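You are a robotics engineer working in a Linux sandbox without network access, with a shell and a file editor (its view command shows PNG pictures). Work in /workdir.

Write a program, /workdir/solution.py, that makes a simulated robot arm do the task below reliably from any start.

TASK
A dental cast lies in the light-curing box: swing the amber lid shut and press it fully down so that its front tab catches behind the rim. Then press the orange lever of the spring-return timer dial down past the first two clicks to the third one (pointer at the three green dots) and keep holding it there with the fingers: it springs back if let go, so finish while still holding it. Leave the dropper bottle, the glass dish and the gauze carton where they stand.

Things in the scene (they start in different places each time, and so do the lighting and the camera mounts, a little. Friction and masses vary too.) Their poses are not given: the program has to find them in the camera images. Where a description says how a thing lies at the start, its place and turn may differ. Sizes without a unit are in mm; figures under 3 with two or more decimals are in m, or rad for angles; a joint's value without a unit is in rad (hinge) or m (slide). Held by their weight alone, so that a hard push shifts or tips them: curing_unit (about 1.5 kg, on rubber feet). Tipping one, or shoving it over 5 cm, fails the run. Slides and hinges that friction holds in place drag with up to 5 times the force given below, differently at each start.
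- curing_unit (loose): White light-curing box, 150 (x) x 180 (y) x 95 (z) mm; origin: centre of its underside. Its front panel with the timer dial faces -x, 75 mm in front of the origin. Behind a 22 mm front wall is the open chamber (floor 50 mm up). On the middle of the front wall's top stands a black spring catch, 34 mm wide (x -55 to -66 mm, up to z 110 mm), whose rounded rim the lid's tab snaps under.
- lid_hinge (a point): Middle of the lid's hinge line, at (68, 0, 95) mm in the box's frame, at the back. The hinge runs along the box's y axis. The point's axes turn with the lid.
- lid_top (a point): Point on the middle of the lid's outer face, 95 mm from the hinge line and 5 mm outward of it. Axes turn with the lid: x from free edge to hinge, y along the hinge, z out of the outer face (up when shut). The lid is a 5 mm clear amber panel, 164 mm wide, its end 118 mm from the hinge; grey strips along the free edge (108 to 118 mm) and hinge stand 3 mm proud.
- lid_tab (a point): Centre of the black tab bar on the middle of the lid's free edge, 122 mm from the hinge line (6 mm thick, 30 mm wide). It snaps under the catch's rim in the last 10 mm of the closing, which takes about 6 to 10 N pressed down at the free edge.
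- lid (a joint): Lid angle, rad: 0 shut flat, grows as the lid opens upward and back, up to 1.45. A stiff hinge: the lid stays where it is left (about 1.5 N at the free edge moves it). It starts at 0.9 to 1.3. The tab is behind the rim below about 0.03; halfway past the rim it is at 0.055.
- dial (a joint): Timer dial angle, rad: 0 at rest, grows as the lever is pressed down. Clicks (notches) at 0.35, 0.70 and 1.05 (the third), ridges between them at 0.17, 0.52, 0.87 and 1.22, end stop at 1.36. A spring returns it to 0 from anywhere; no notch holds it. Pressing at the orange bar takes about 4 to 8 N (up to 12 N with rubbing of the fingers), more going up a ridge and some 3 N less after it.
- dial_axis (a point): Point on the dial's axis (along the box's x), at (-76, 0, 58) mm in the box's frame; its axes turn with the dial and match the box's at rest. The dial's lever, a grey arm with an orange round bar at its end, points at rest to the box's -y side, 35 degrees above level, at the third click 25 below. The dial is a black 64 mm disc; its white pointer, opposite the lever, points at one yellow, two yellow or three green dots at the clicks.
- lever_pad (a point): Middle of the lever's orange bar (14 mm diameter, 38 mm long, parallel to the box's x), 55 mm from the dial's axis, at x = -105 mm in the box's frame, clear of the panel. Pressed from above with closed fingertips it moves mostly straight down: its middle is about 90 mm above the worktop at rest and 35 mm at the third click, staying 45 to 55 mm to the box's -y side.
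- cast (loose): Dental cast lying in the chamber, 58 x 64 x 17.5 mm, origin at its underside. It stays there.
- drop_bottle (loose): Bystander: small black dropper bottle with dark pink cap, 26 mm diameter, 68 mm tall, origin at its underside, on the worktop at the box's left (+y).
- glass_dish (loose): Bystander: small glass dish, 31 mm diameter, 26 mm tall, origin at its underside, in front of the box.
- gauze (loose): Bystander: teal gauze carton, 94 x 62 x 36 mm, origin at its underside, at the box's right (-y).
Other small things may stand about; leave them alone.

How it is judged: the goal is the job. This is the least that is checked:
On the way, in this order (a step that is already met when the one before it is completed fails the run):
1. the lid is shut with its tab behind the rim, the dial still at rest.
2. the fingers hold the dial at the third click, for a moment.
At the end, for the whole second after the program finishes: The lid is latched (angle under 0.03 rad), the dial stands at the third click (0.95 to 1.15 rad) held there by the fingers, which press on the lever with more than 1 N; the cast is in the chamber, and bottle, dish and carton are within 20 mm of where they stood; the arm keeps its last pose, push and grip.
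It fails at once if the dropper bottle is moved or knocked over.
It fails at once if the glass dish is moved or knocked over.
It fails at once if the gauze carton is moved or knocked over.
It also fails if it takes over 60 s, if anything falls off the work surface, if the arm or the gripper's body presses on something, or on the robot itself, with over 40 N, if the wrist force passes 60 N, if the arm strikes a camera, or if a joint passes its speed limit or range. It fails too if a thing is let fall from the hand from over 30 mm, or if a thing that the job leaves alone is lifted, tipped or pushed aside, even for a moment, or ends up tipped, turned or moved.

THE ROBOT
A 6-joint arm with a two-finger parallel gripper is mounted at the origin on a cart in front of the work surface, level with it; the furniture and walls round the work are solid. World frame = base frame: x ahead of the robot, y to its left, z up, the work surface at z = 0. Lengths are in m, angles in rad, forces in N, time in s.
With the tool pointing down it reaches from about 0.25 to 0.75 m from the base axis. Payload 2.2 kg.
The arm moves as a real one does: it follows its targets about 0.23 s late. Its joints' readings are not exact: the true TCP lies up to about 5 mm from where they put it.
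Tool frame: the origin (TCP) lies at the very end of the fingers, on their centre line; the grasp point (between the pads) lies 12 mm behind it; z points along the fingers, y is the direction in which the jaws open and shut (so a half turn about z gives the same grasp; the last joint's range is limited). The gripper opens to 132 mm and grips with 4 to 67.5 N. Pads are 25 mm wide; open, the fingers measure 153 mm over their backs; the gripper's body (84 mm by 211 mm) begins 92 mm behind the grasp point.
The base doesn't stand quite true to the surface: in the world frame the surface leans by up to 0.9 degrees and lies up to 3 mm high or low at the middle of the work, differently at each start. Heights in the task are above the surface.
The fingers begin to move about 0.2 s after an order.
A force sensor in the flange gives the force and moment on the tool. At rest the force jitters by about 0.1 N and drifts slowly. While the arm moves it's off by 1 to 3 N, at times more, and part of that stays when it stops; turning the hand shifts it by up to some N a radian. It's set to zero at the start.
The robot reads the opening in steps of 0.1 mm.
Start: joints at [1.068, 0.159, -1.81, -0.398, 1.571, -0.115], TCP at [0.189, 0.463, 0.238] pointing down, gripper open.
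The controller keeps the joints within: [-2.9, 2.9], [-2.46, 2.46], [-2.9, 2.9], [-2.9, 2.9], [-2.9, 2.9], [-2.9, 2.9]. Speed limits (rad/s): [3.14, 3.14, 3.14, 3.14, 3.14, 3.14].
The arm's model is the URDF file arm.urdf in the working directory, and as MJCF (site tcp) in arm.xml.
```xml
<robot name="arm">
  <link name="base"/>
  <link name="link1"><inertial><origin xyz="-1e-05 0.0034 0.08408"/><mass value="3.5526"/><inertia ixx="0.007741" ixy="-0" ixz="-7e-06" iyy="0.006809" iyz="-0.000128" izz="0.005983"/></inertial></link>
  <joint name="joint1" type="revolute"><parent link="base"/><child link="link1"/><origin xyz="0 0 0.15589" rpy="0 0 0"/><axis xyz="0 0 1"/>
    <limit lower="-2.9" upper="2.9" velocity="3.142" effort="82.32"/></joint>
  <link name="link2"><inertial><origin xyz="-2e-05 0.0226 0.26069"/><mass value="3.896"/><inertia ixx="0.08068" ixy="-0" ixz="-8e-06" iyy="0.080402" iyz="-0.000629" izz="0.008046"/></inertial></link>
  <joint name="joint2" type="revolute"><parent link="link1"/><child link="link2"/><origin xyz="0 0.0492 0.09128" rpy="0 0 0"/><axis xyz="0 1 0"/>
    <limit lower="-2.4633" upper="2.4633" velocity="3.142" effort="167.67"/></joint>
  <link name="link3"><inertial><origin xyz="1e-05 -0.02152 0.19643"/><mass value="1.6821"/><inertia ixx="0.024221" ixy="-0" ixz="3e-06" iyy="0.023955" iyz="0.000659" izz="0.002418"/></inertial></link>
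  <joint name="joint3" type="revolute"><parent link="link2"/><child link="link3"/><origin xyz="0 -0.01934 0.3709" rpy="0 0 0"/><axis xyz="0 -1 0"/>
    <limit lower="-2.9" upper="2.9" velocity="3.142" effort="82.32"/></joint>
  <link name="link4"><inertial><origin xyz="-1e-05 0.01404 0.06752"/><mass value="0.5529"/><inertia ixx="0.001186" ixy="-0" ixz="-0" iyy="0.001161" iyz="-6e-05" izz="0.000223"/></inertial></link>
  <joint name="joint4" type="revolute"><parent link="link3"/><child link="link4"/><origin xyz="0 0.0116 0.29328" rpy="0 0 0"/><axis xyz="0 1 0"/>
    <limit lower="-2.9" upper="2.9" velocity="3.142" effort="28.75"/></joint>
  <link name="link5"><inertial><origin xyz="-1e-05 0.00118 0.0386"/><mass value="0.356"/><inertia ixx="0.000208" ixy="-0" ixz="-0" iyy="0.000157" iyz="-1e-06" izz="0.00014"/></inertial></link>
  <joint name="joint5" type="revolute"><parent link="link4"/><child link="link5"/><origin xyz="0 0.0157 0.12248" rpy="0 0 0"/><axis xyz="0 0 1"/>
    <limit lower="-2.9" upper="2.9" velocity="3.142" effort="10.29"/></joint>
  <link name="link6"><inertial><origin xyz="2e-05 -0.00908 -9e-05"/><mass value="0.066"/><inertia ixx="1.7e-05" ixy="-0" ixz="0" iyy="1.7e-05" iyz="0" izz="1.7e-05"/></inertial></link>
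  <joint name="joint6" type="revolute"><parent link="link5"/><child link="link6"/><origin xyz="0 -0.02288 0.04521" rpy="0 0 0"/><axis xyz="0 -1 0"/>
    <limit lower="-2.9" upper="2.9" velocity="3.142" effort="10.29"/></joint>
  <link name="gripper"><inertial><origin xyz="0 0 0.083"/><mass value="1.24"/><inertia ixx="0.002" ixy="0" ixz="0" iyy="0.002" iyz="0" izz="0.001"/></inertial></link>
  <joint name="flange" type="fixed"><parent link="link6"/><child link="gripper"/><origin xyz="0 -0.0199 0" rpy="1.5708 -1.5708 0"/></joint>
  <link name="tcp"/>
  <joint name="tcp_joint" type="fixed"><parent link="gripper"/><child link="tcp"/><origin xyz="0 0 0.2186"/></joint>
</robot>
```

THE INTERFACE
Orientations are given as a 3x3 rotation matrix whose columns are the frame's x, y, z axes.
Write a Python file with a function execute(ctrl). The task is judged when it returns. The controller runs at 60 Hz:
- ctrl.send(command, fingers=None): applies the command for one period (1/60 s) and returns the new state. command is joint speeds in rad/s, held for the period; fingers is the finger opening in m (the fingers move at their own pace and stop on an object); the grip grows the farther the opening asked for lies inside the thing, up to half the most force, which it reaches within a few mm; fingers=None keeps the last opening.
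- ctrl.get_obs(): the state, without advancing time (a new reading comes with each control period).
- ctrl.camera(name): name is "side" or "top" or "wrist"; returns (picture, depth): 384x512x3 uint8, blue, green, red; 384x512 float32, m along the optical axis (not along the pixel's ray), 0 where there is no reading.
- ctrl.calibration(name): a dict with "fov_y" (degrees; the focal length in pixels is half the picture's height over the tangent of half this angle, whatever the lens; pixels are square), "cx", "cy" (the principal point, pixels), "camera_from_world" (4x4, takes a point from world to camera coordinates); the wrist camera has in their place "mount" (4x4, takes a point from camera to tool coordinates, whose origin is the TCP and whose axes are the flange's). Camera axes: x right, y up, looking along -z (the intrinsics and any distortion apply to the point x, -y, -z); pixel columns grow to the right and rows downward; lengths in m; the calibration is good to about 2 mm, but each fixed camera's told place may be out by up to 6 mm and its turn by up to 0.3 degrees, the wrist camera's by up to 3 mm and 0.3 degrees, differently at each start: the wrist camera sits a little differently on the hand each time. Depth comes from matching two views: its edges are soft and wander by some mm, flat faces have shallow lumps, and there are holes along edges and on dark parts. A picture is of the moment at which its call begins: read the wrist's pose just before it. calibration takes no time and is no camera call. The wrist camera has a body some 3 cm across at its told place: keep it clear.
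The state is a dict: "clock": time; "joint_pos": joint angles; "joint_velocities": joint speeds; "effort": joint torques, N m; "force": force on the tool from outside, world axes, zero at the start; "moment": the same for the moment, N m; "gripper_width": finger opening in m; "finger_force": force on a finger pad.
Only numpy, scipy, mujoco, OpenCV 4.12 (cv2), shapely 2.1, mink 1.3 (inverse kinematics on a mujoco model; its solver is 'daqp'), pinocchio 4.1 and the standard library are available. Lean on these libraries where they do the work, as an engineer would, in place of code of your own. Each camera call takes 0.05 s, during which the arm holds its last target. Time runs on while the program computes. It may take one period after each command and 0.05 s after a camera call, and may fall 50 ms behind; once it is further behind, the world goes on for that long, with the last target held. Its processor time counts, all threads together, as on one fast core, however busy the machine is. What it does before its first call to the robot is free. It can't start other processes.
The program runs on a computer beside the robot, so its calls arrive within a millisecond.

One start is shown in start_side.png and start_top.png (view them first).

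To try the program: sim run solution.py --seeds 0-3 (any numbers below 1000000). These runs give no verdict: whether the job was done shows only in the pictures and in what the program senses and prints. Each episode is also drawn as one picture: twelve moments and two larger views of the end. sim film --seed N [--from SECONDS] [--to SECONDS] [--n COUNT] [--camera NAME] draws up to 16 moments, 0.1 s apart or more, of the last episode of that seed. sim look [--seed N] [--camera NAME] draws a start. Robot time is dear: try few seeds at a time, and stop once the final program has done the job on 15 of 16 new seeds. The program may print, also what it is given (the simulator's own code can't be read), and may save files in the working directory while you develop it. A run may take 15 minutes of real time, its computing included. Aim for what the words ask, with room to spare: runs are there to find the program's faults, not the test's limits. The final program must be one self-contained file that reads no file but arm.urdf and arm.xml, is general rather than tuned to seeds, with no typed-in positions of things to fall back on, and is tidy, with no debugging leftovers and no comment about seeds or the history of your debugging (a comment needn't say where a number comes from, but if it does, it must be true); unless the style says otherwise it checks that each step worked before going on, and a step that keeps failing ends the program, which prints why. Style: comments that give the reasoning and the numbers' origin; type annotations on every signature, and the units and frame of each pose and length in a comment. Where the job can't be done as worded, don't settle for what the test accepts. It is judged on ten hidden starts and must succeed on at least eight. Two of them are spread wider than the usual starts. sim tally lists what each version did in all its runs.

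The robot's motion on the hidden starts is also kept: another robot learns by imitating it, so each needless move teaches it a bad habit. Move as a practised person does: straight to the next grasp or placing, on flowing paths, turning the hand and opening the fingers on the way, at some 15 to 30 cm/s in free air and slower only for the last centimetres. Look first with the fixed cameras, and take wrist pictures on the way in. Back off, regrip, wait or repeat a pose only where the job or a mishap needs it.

View /workdir/start_side.png

View /workdir/start_top.png

```bash
cd /workdir; ls -la; cat arm.xml; sim --help; nproc
```

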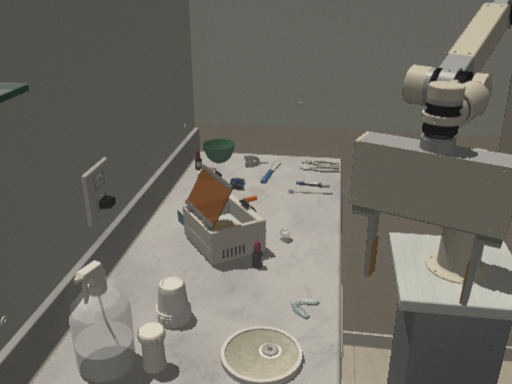

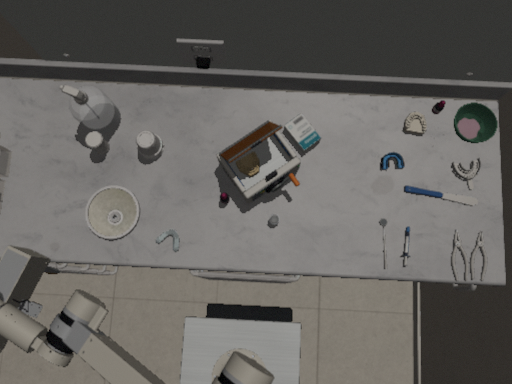

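```text
total 540
drwxr-xr-x  3 agent agent   4096 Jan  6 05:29 .
drwxr-xr-x 23 root  root    4096 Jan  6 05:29 ..
-rw-r--r--  1 agent agent   3021 Jan  1  1970 arm.urdf
-rw-r--r--  1 agent agent   2059 Jan  1  1970 arm.xml
drwxr-xr-x  2 agent agent   4096 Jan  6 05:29 pics
-rw-r--r--  1 agent agent 275063 Jan  1  1970 start_side.png
-rw-r--r--  1 agent agent 250066 Jan  1  1970 start_top.png
<mujoco model="arm">
  <compiler angle="radian" eulerseq="XYZ"/>
  <worldbody>
    <body name="link1" pos="0 0 0.15589" euler="0 0 0">
      <joint name="joint1" axis="0 0 1" range="-2.9 2.9" armature="1.7"/>
      <inertial pos="-1e-05 0.0034 0.08408" mass="3.5526" fullinertia="0.007741 0.006809 0.005983 -0 -7e-06 -0.000128"/>
      <body name="link2" pos="0 0.0492 0.09128" euler="0 0 0">
        <joint name="joint2" axis="0 1 0" range="-2.4633 2.4633" armature="4.17"/>
        <inertial pos="-2e-05 0.0226 0.26069" mass="3.896" fullinertia="0.08068 0.080402 0.008046 -0 -8e-06 -0.000629"/>
        <body name="link3" pos="0 -0.01934 0.3709" euler="0 0 0">
          <joint name="joint3" axis="0 -1 0" range="-2.9 2.9" armature="1.51"/>
          <inertial pos="1e-05 -0.02152 0.19643" mass="1.6821" fullinertia="0.024221 0.023955 0.002418 -0 3e-06 0.000659"/>
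          <body name="link4" pos="0 0.0116 0.29328" euler="0 0 0">
            <joint name="joint4" axis="0 1 0" range="-2.9 2.9" armature="0.213"/>
            <inertial pos="-1e-05 0.01404 0.06752" mass="0.5529" fullinertia="0.001186 0.001161 0.000223 -0 -0 -6e-05"/>
            <body name="link5" pos="0 0.0157 0.12248" euler="0 0 0">
              <joint name="joint5" axis="0 0 1" range="-2.9 2.9" armature="0.0499"/>
              <inertial pos="-1e-05 0.00118 0.0386" mass="0.356" fullinertia="0.000208 0.000157 0.00014 -0 -0 -1e-06"/>
              <body name="link6" pos="0 -0.02288 0.04521" euler="0 0 0">
                <joint name="joint6" axis="0 -1 0" range="-2.9 2.9" armature="0.04"/>
                <inertial pos="2e-05 -0.00908 -9e-05" mass="0.066" fullinertia="1.7e-05 1.7e-05 1.7e-05 -0 0 0"/>
                <body name="gripper" pos="0 -0.0199 0" euler="1.5708 -1.5708 0">
                  <inertial pos="0 0 0.083" mass="1.24" diaginertia="0.002 0.002 0.001"/>
                  <site name="tcp" pos="0 0 0.2186"/>
                </body>
              </body>
            </body>
          </body>
        </body>
      </body>
    </body>
  </worldbody>
</mujoco>usage: sim [-h] {run,look,film,tally} ...

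positional arguments:
  {run,look,film,tally}

options:
  -h, --help            show this help message and exit
4
```

```bash
cd /workdir; sim run --help; sim look --help; sim film --help; sim tally --help; ls pics; python -c "import sys; print(sys.version)"; pip list 2>/dev/null
```

```text
usage: sim run [-h] [--seeds SEEDS] [--film] program

positional arguments:
  program

options:
  -h, --help     show this help message and exit
  --seeds SEEDS
  --film
usage: sim look [-h] [--seed SEED] [--camera CAMERA]

options:
  -h, --help       show this help message and exit
  --seed SEED
  --camera CAMERA
usage: sim film [-h] [--seed SEED] [--from START] [--to STOP] [--n N]
                [--camera CAMERA]

options:
  -h, --help       show this help message and exit
  --seed SEED
  --from START
  --to STOP
  --n N
  --camera CAMERA
usage: sim tally [-h] [program]

positional arguments:
  program

options:
  -h, --help  show this help message and exit
3.13.15 (main, Aug  5 2026, 12:25:43) [GCC 15.3.0]
```

```bash
cd /workdir; mkdir -p dev data; cat > dev/cap.py <<'E'
import numpy as np, pickle, time, os
def execute(ctrl):
    d={'obs':ctrl.get_obs()}
    for n in ('top','side','wrist'):
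        d[n]=ctrl.camera(n); d[n+'_cal']=ctrl.calibration(n)
    d['top2']=ctrl.camera('top')
    k=len([f for f in os.listdir('/workdir/data') if f.startswith('cap')])
    pickle.dump(d,open(f'/workdir/data/cap{k}.pkl','wb'))
    print(k,d['obs'],[d[n+'_cal'] for n in ('top','side','wrist')] if k==0 else '')
E
sim run dev/cap.py --seeds 0-0; ls data pics
```

```text
seed 0: ran (1.5 s)
  peaks (forces smoothed over 0.04 s; joint_speed as a share of its limit): {'wrist_N': 0.17, 'joint_speed': 0.0}
  printed:
    0 {'clock': 0.0, 'joint_pos': array([ 1.06839744,  0.15946089, -1.81058892, -0.3971217 ,  1.57080376,
           -0.11461539]), 'joint_velocities': array([ 0.00059321, -0.00041203, -0.00105511, -0.00107908, -0.00068353,
            0.00013201]), 'effort': array([ 6.81835911e-03, -2.28861795e+01,  1.64041798e+01, -3.05007983e+00,
           -1.94552267e-02,  2.47105919e-02]), 'force': array([0., 0., 0.]), 'moment': array([-5.74161962e-05, -8.07864224e-04,  4.88685471e-04]), 'finger_force': 0.0, 'gripper_width': 0.132336} [{'fov_y': 40.721729833799785, 'cx': 259.1538937226488, 'cy': 185.87472738805417, 'camera_from_world': array([[-0.00472295, -0.99996197, -0.00733149, -0.01164126],
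           [ 0.98024733, -0.0060792 ,  0.19768211, -0.53658743],
           [-0.19771917, -0.00625303,  0.98023876, -1.35587736],
           [ 0.        ,  0.        ,  0.        ,  1.        ]])}, {'fov_y': 40.02699664207078, 'cx': 257.5733197168043, 'cy': 194.18285302857018, 'camera_from_world': array([[-0.98982497, -0.14165368, -0.01344517,  0.48960152],
           [ 0.04570046, -0.40597198,  0.91274214, -0.17297474],
           [-0.13475165,  0.90284051,  0.40831484, -1.28636444],
           [ 0.        ,  0.        ,  0.        ,  1.        ]])}, {'fov_y': 65.56767593417473, 'cx': 258.1699763833649, 'cy': 194.04093298953782, 'mount': array([[-2.51558566e-04,  9.65955776e-01,  2.58707124e-01,
             8.13000715e-02],
           [ 9.99999827e-01,  1.05570004e-04,  5.78192688e-04,
             1.36960104e-02],
           [ 5.31196854e-04,  2.58707225e-01, -9.65955635e-01,
            -1.98926347e-01],
           [ 0.00000000e+00,  0.00000000e+00,  0.00000000e+00,
             1.00000000e+00]])}]
1 run
data:
cap0.pkl

pics:
```

```bash
cd /workdir; sim run dev/cap.py --seeds 1-11 | grep -c ran; cat > dev/show.py <<'E'
import pickle,cv2,numpy as np,sys
def crop(d,n,s=4,h=70):
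    c=d[n+'_cal'];T=c['camera_from_world'];f=192/np.tan(np.radians(c['fov_y']/2))
    im,dep=d[n]
    p=T@np.array([.53,-.03,.06,1]);u=int(c['cx']+f*p[0]/-p[2]);v=int(c['cy']-f*p[1]/-p[2])
    return cv2.resize(im[v-h:v+h,u-h-20:u+h+20],None,fx=s,fy=s,interpolation=cv2.INTER_CUBIC)
D=[pickle.load(open(f'data/cap{k}.pkl','rb')) for k in range(12)]
for n in('top','side'):
    cv2.imwrite(f'dev/{n}.png',np.vstack([np.hstack([crop(d,n,2.5,85) for d in D[i:i+4]]) for i in (0,4,8)]))
d=D[0]
def dv(x,a,b): 
    o=cv2.applyColorMap(np.clip((x-a)/(b-a)*255,0,255).astype(np.uint8),cv2.COLORMAP_TURBO);o[x==0]=0;return o
cv2.imwrite('dev/d.png',cv2.resize(np.vstack([np.hstack([dv(d['top'][1],1.15,1.55),dv(d['side'][1],.9,1.6)]),np.hstack([d['wrist'][0],dv(d['wrist'][1],0.1,.8)])]),None,fx=1.8,fy=1.8,interpolation=cv2.INTER_NEAREST))
E
python dev/show.py
```

View /workdir/dev/top.png

View /workdir/dev/side.png

View /workdir/dev/d.png

```text
11
```

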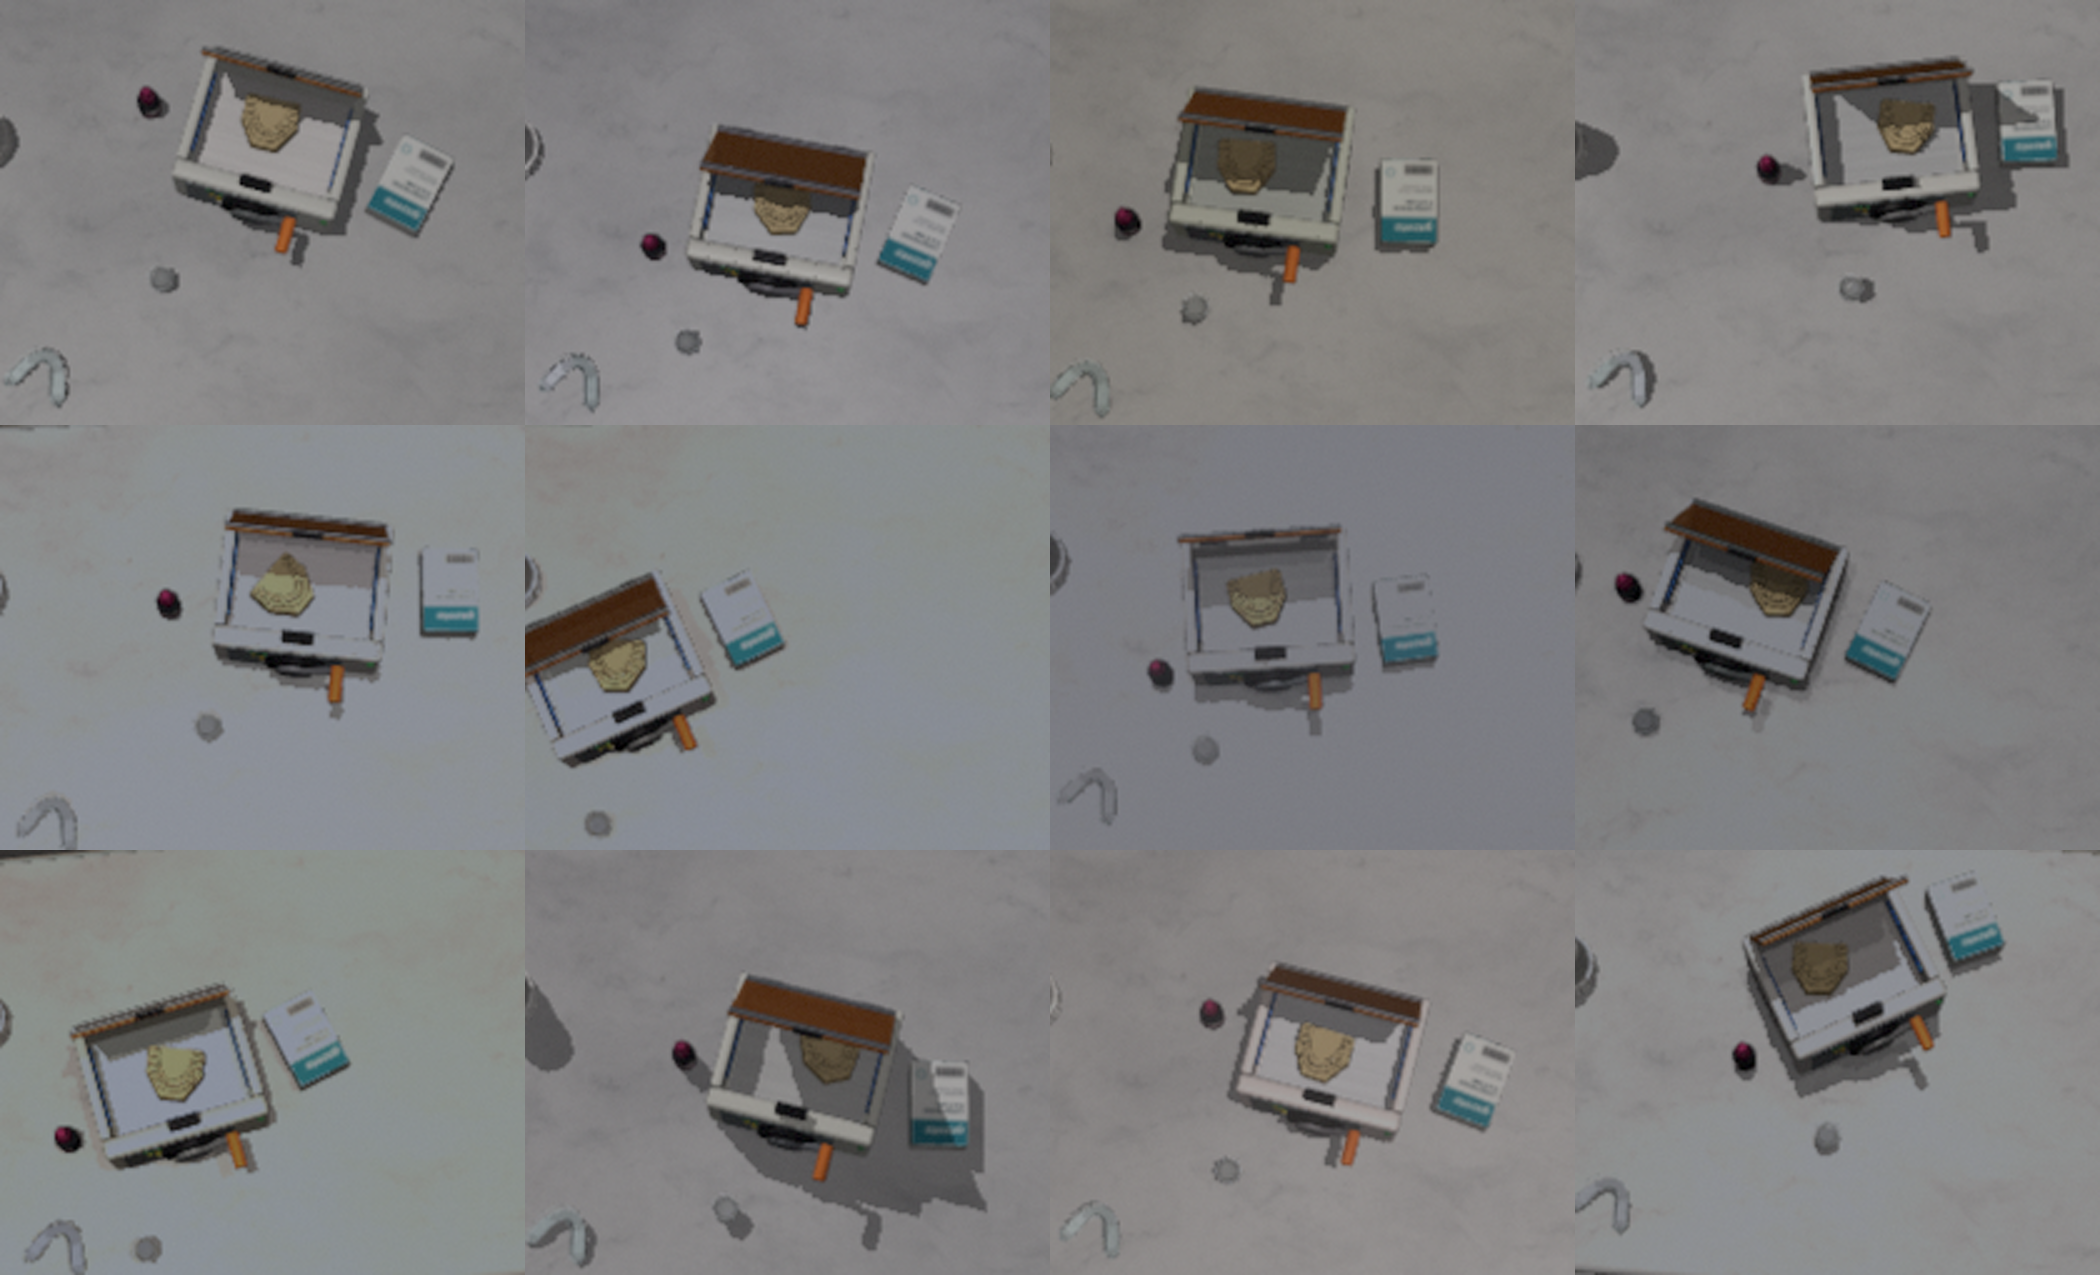

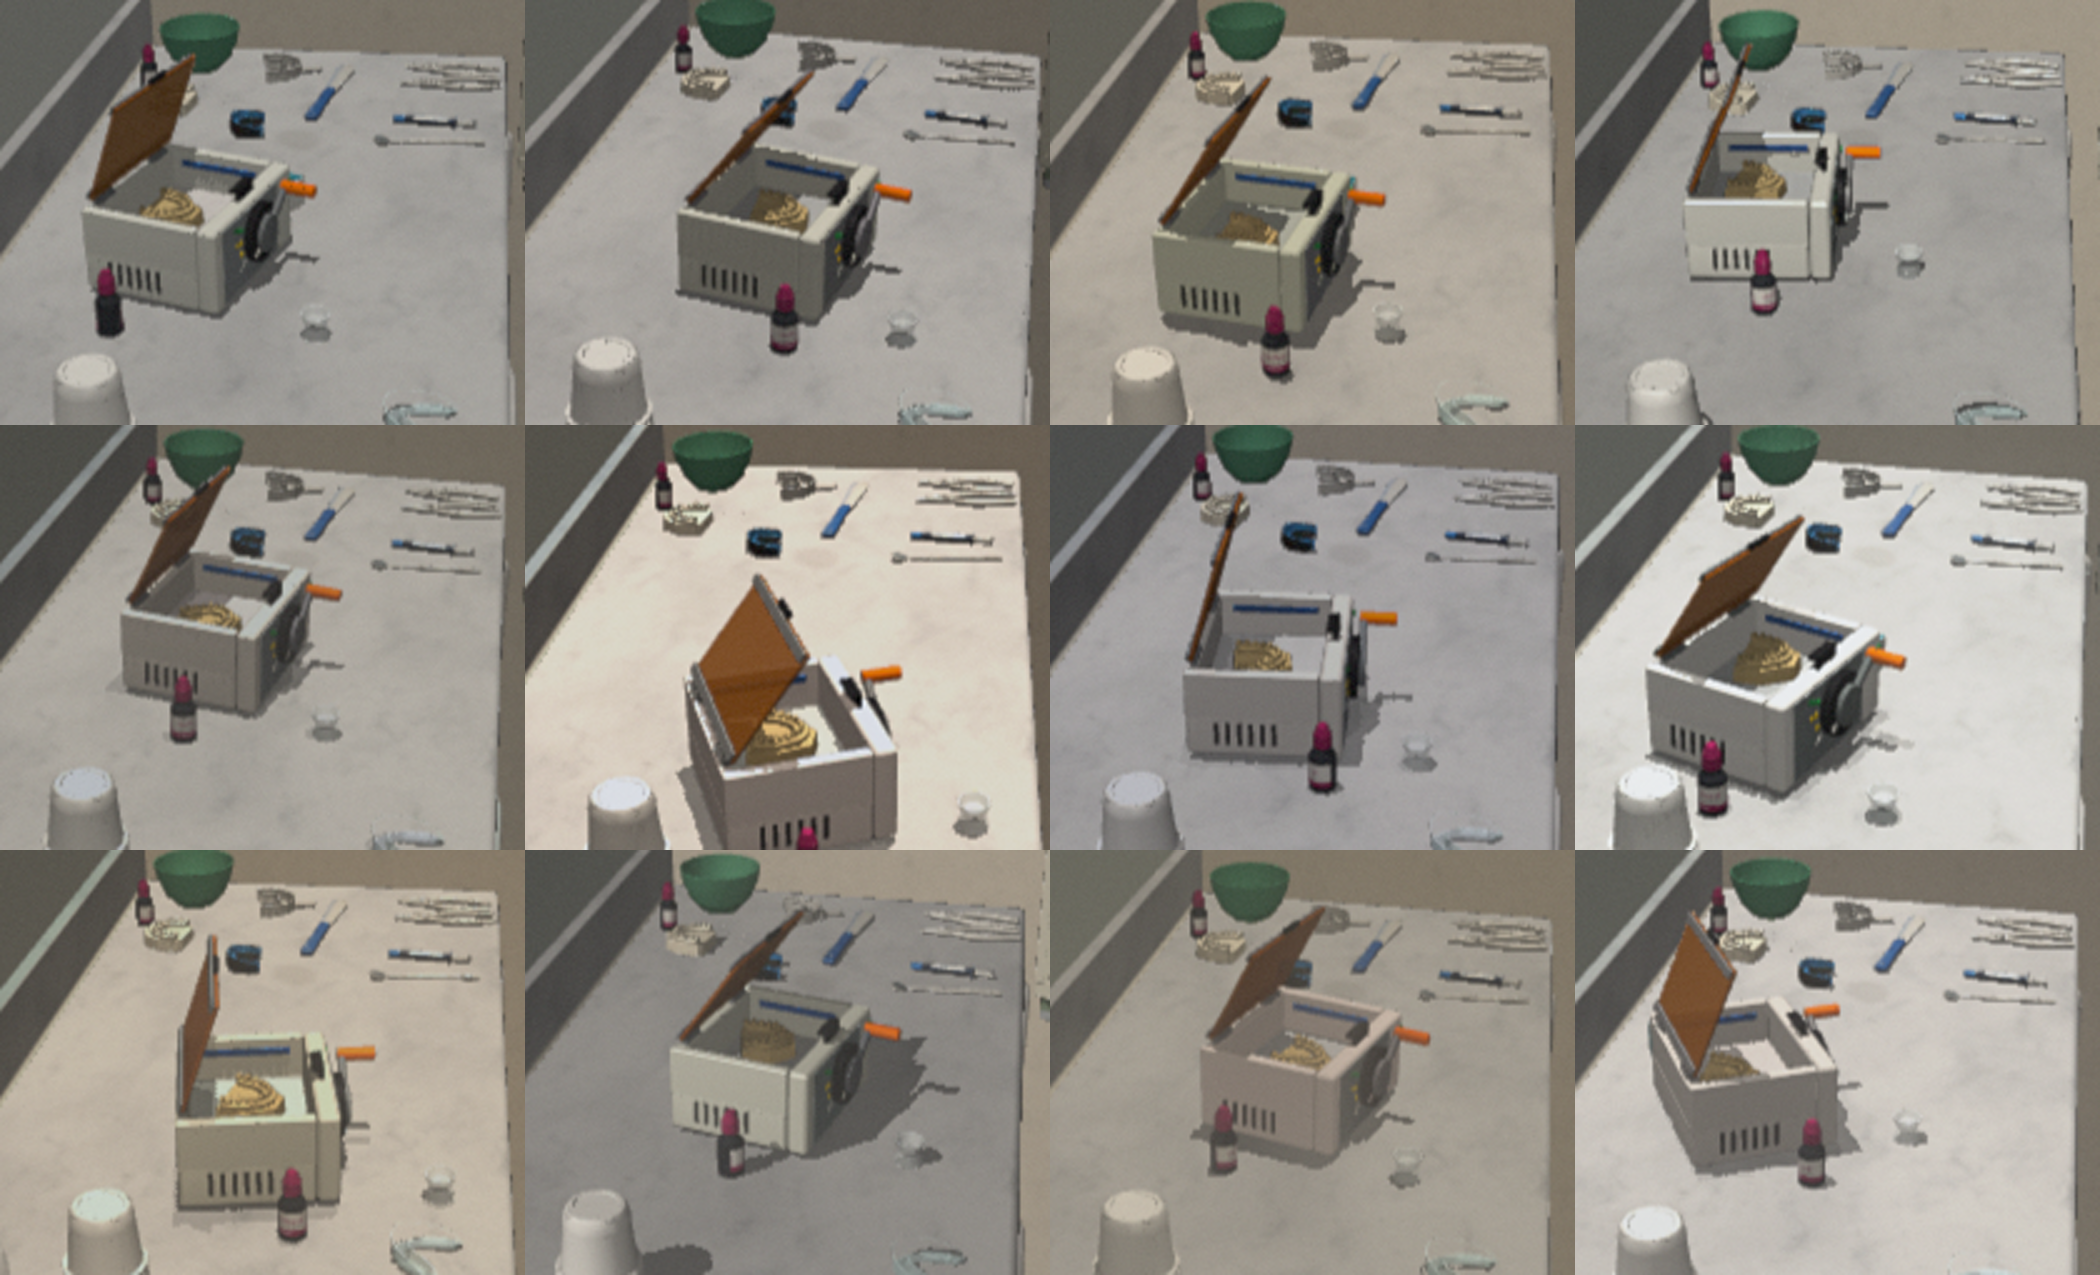

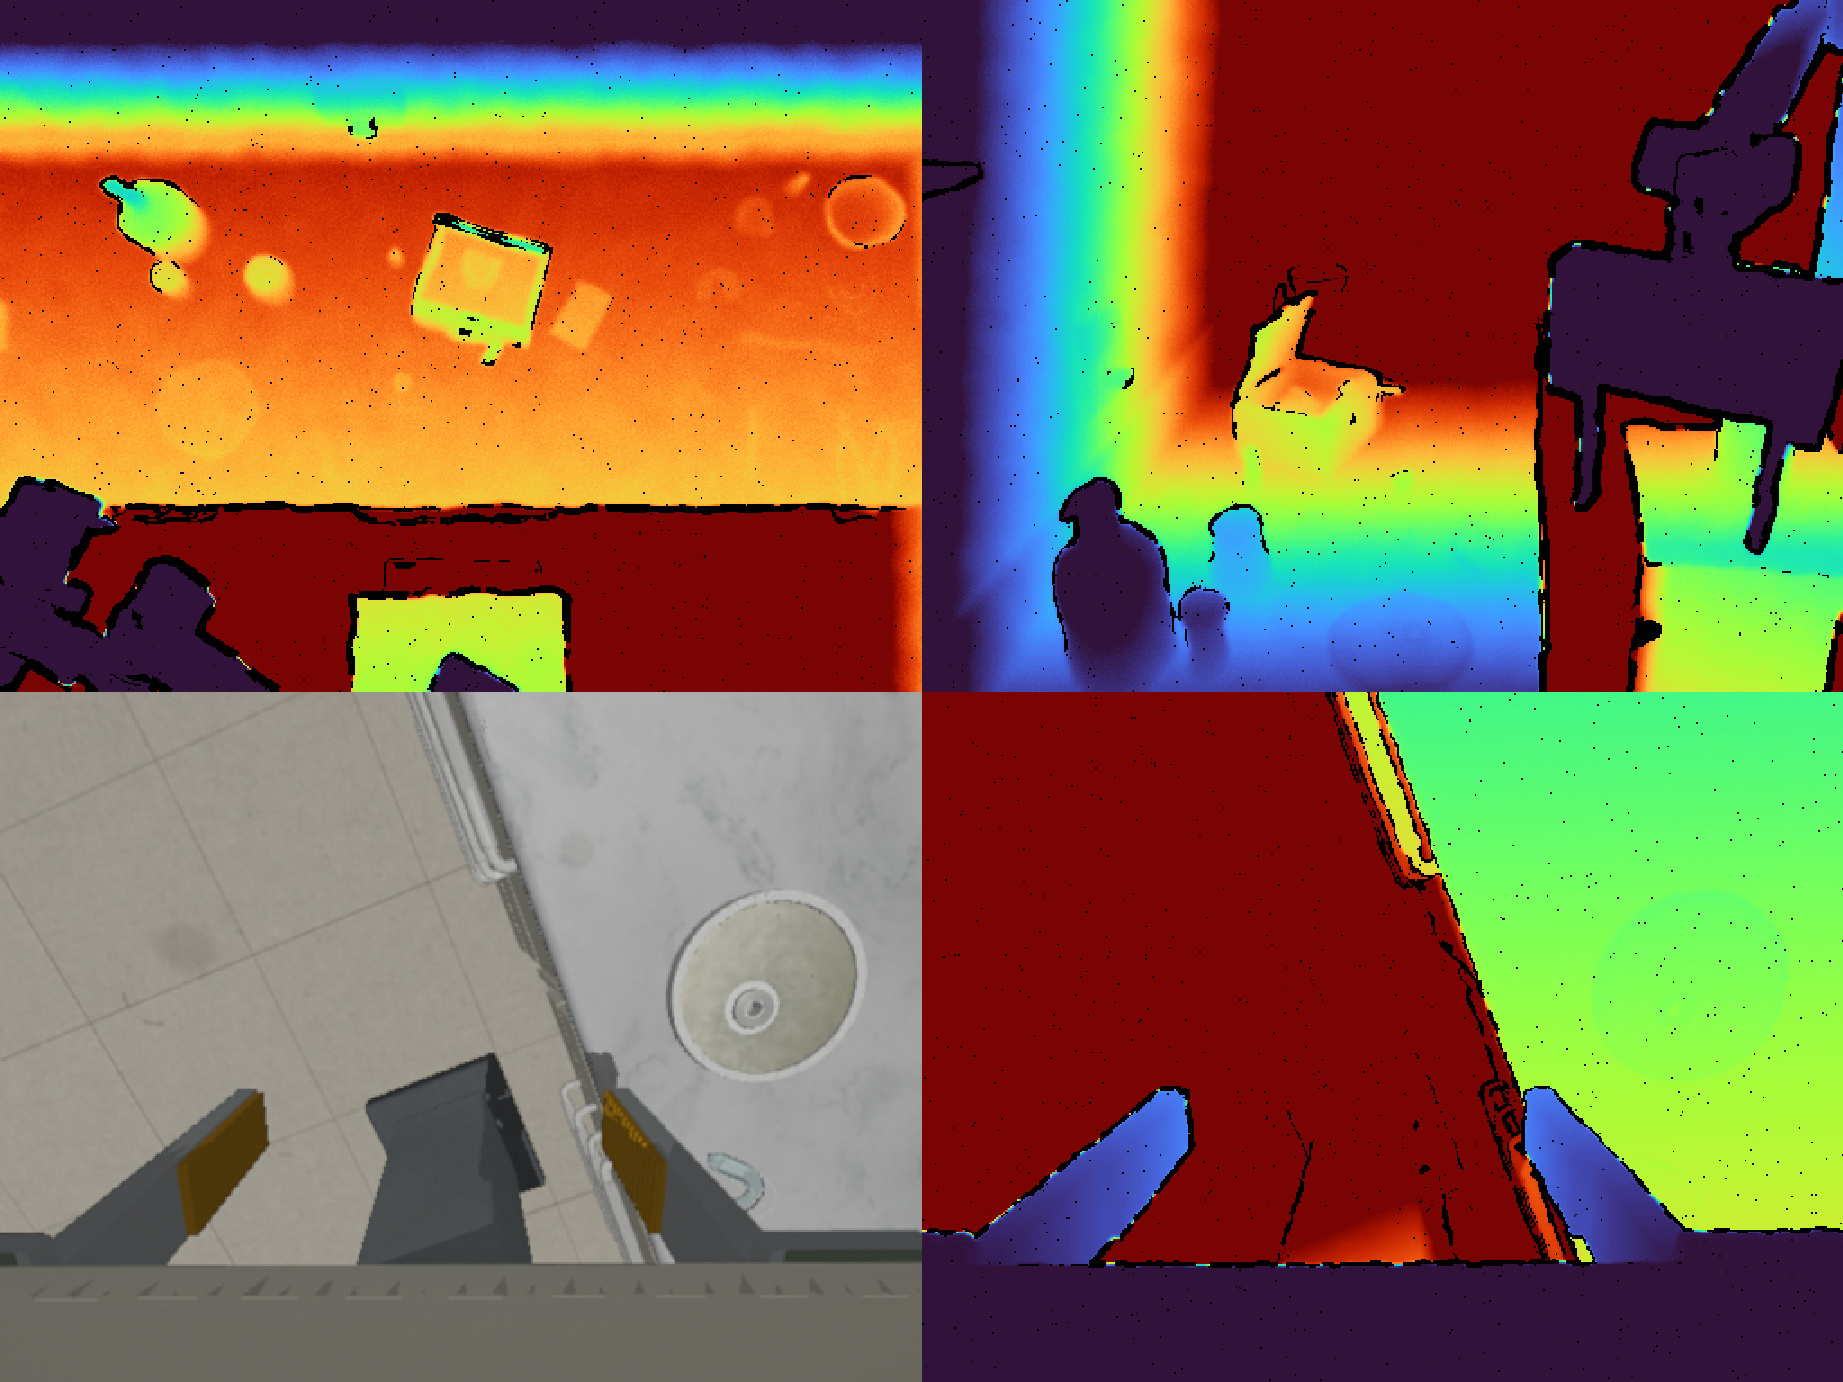

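```bash
cd /workdir; cat > dev/pc.py <<'E'
import pickle,cv2,numpy as np
def cloud(dep,c,T=None):
    f=192/np.tan(np.radians(c['fov_y']/2));v,u=np.mgrid[:384,:512]
    P=np.stack([(u-c['cx'])/f*dep,-(v-c['cy'])/f*dep,-dep],-1)
    if T is None:T=np.linalg.inv(c['camera_from_world'])
    return P@T[:3,:3].T+T[:3,3]
def scat(P,C,a,b,ra,rb,s):
    im=np.full((int((rb[1]-rb[0])*s),int((ra[1]-ra[0])*s),3),255,np.uint8)
    step=0.1 if s<2000 else 0.01
    for g in np.arange(np.ceil(ra[0]/step)*step,ra[1],step):
        x=int((g-ra[0])*s);cv2.line(im,(x,0),(x,9999),(255,200,200));cv2.putText(im,f'{g:.2f}',(x,12),0,.35,(0,0,255))
    for g in np.arange(np.ceil(rb[0]/step)*step,rb[1],step):
        y=int((rb[1]-g)*s);cv2.line(im,(0,y),(9999,y),(255,200,200));cv2.putText(im,f'{g:.2f}',(0,y),0,.35,(0,0,255))
    x=((P[:,a]-ra[0])*s).astype(int);y=((rb[1]-P[:,b])*s).astype(int)
    k=(x>=0)&(y>=0)&(x<im.shape[1]-1)&(y<im.shape[0]-1)
    for dx in(0,1):
        for dy in(0,1): im[y[k]+dy,x[k]+dx]=C[k]
    return im
if __name__=='__main__':
    d=pickle.load(open('data/cap0.pkl','rb'));P=[];C=[]
    for n in('top','side'):
        im,dep=d[n];p=cloud(dep,d[n+'_cal']);P.append(p[dep>0]);C.append(im[dep>0]);print(np.linalg.inv(d[n+'_cal']['camera_from_world'])[:3,3])
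    P=np.vstack(P);C=np.vstack(C)
    k=P[:,2]>.02
    cv2.imwrite('dev/a.png',np.hstack([scat(P,C,0,2,(0,1),(-.1,.9),900),scat(P[k],C[k],0,1,(0,1),(-.4,.6),900)]))
E
python dev/pc.py
cat > dev/probe.py <<'E'
import numpy as np, pickle, mujoco
from scipy.spatial.transform import Rotation as Ro
m=mujoco.MjModel.from_xml_path('arm.xml');d=mujoco.MjData(m)
def fk(q):
    d.qpos[:]=q;mujoco.mj_kinematics(m,d);mujoco.mj_comPos(m,d);J=np.zeros((6,6));mujoco.mj_jacSite(m,d,J[:3],J[3:],0)
    return d.site_xpos[0].copy(),d.site_xmat[0].reshape(3,3).copy(),J
def down(a): return np.array([[np.cos(a),np.sin(a),0],[np.sin(a),-np.cos(a),0],[0,0,-1]])
def execute(ctrl):
    o=ctrl.get_obs();q=o['joint_pos'].copy();log=[];shots=[]
    p,R,_=fk(q);a=np.arctan2(R[1,0],R[0,0])
    def shot():
        o=ctrl.get_obs();s={'obs':o,'q':q.copy()}
        s['wrist']=ctrl.camera('wrist');s['wrist_cal']=ctrl.calibration('wrist');shots.append(s);return s
    def step(p1,a1):
        nonlocal q
        p0,R0,J=fk(q);dq=np.linalg.solve(J,np.r_[p1-p0,Ro.from_matrix(down(a1)@R0.T).as_rotvec()])
        q=q+dq;o=ctrl.send(dq*60,0.0);log.append((q.copy(),o))
    def go(p1,a1,T,sh=()):
        nonlocal p,a
        n=int(T*60);p1=np.array(p1)
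        for i in range(1,n+1):
            t=i/n;s=t**3*(10-15*t+6*t*t);step(p+(p1-p)*s,a+(a1-a)*s)
            if i in sh: shot()
        p,a=p1,a1
        for i in range(40):step(p,a)
        s=shot()
        for n in('side','top'): s[n]=ctrl.camera(n);s[n+'_cal']=ctrl.calibration(n)
    go([.52,.05,.28],1.3,2.5,(90,110,130))
    go([.46,-.06,.16],1.3,1.5)
    go([.46,-.06,.16],-.27,1.5)
    go([.35,.35,.2],0,2.5)
    for i in range(30): step(p+[0,0,-.001*(i+1)],a)
    for i in range(60): step(p+[0,0,-.03],a)
    pickle.dump((log,shots),open('/workdir/data/probe.pkl','wb'))
E
```

View /workdir/dev/a.png

```text
[ 0.25785048 -0.02338118  1.43507194]
[0.3191851  1.16051289 0.6897058 ]
```

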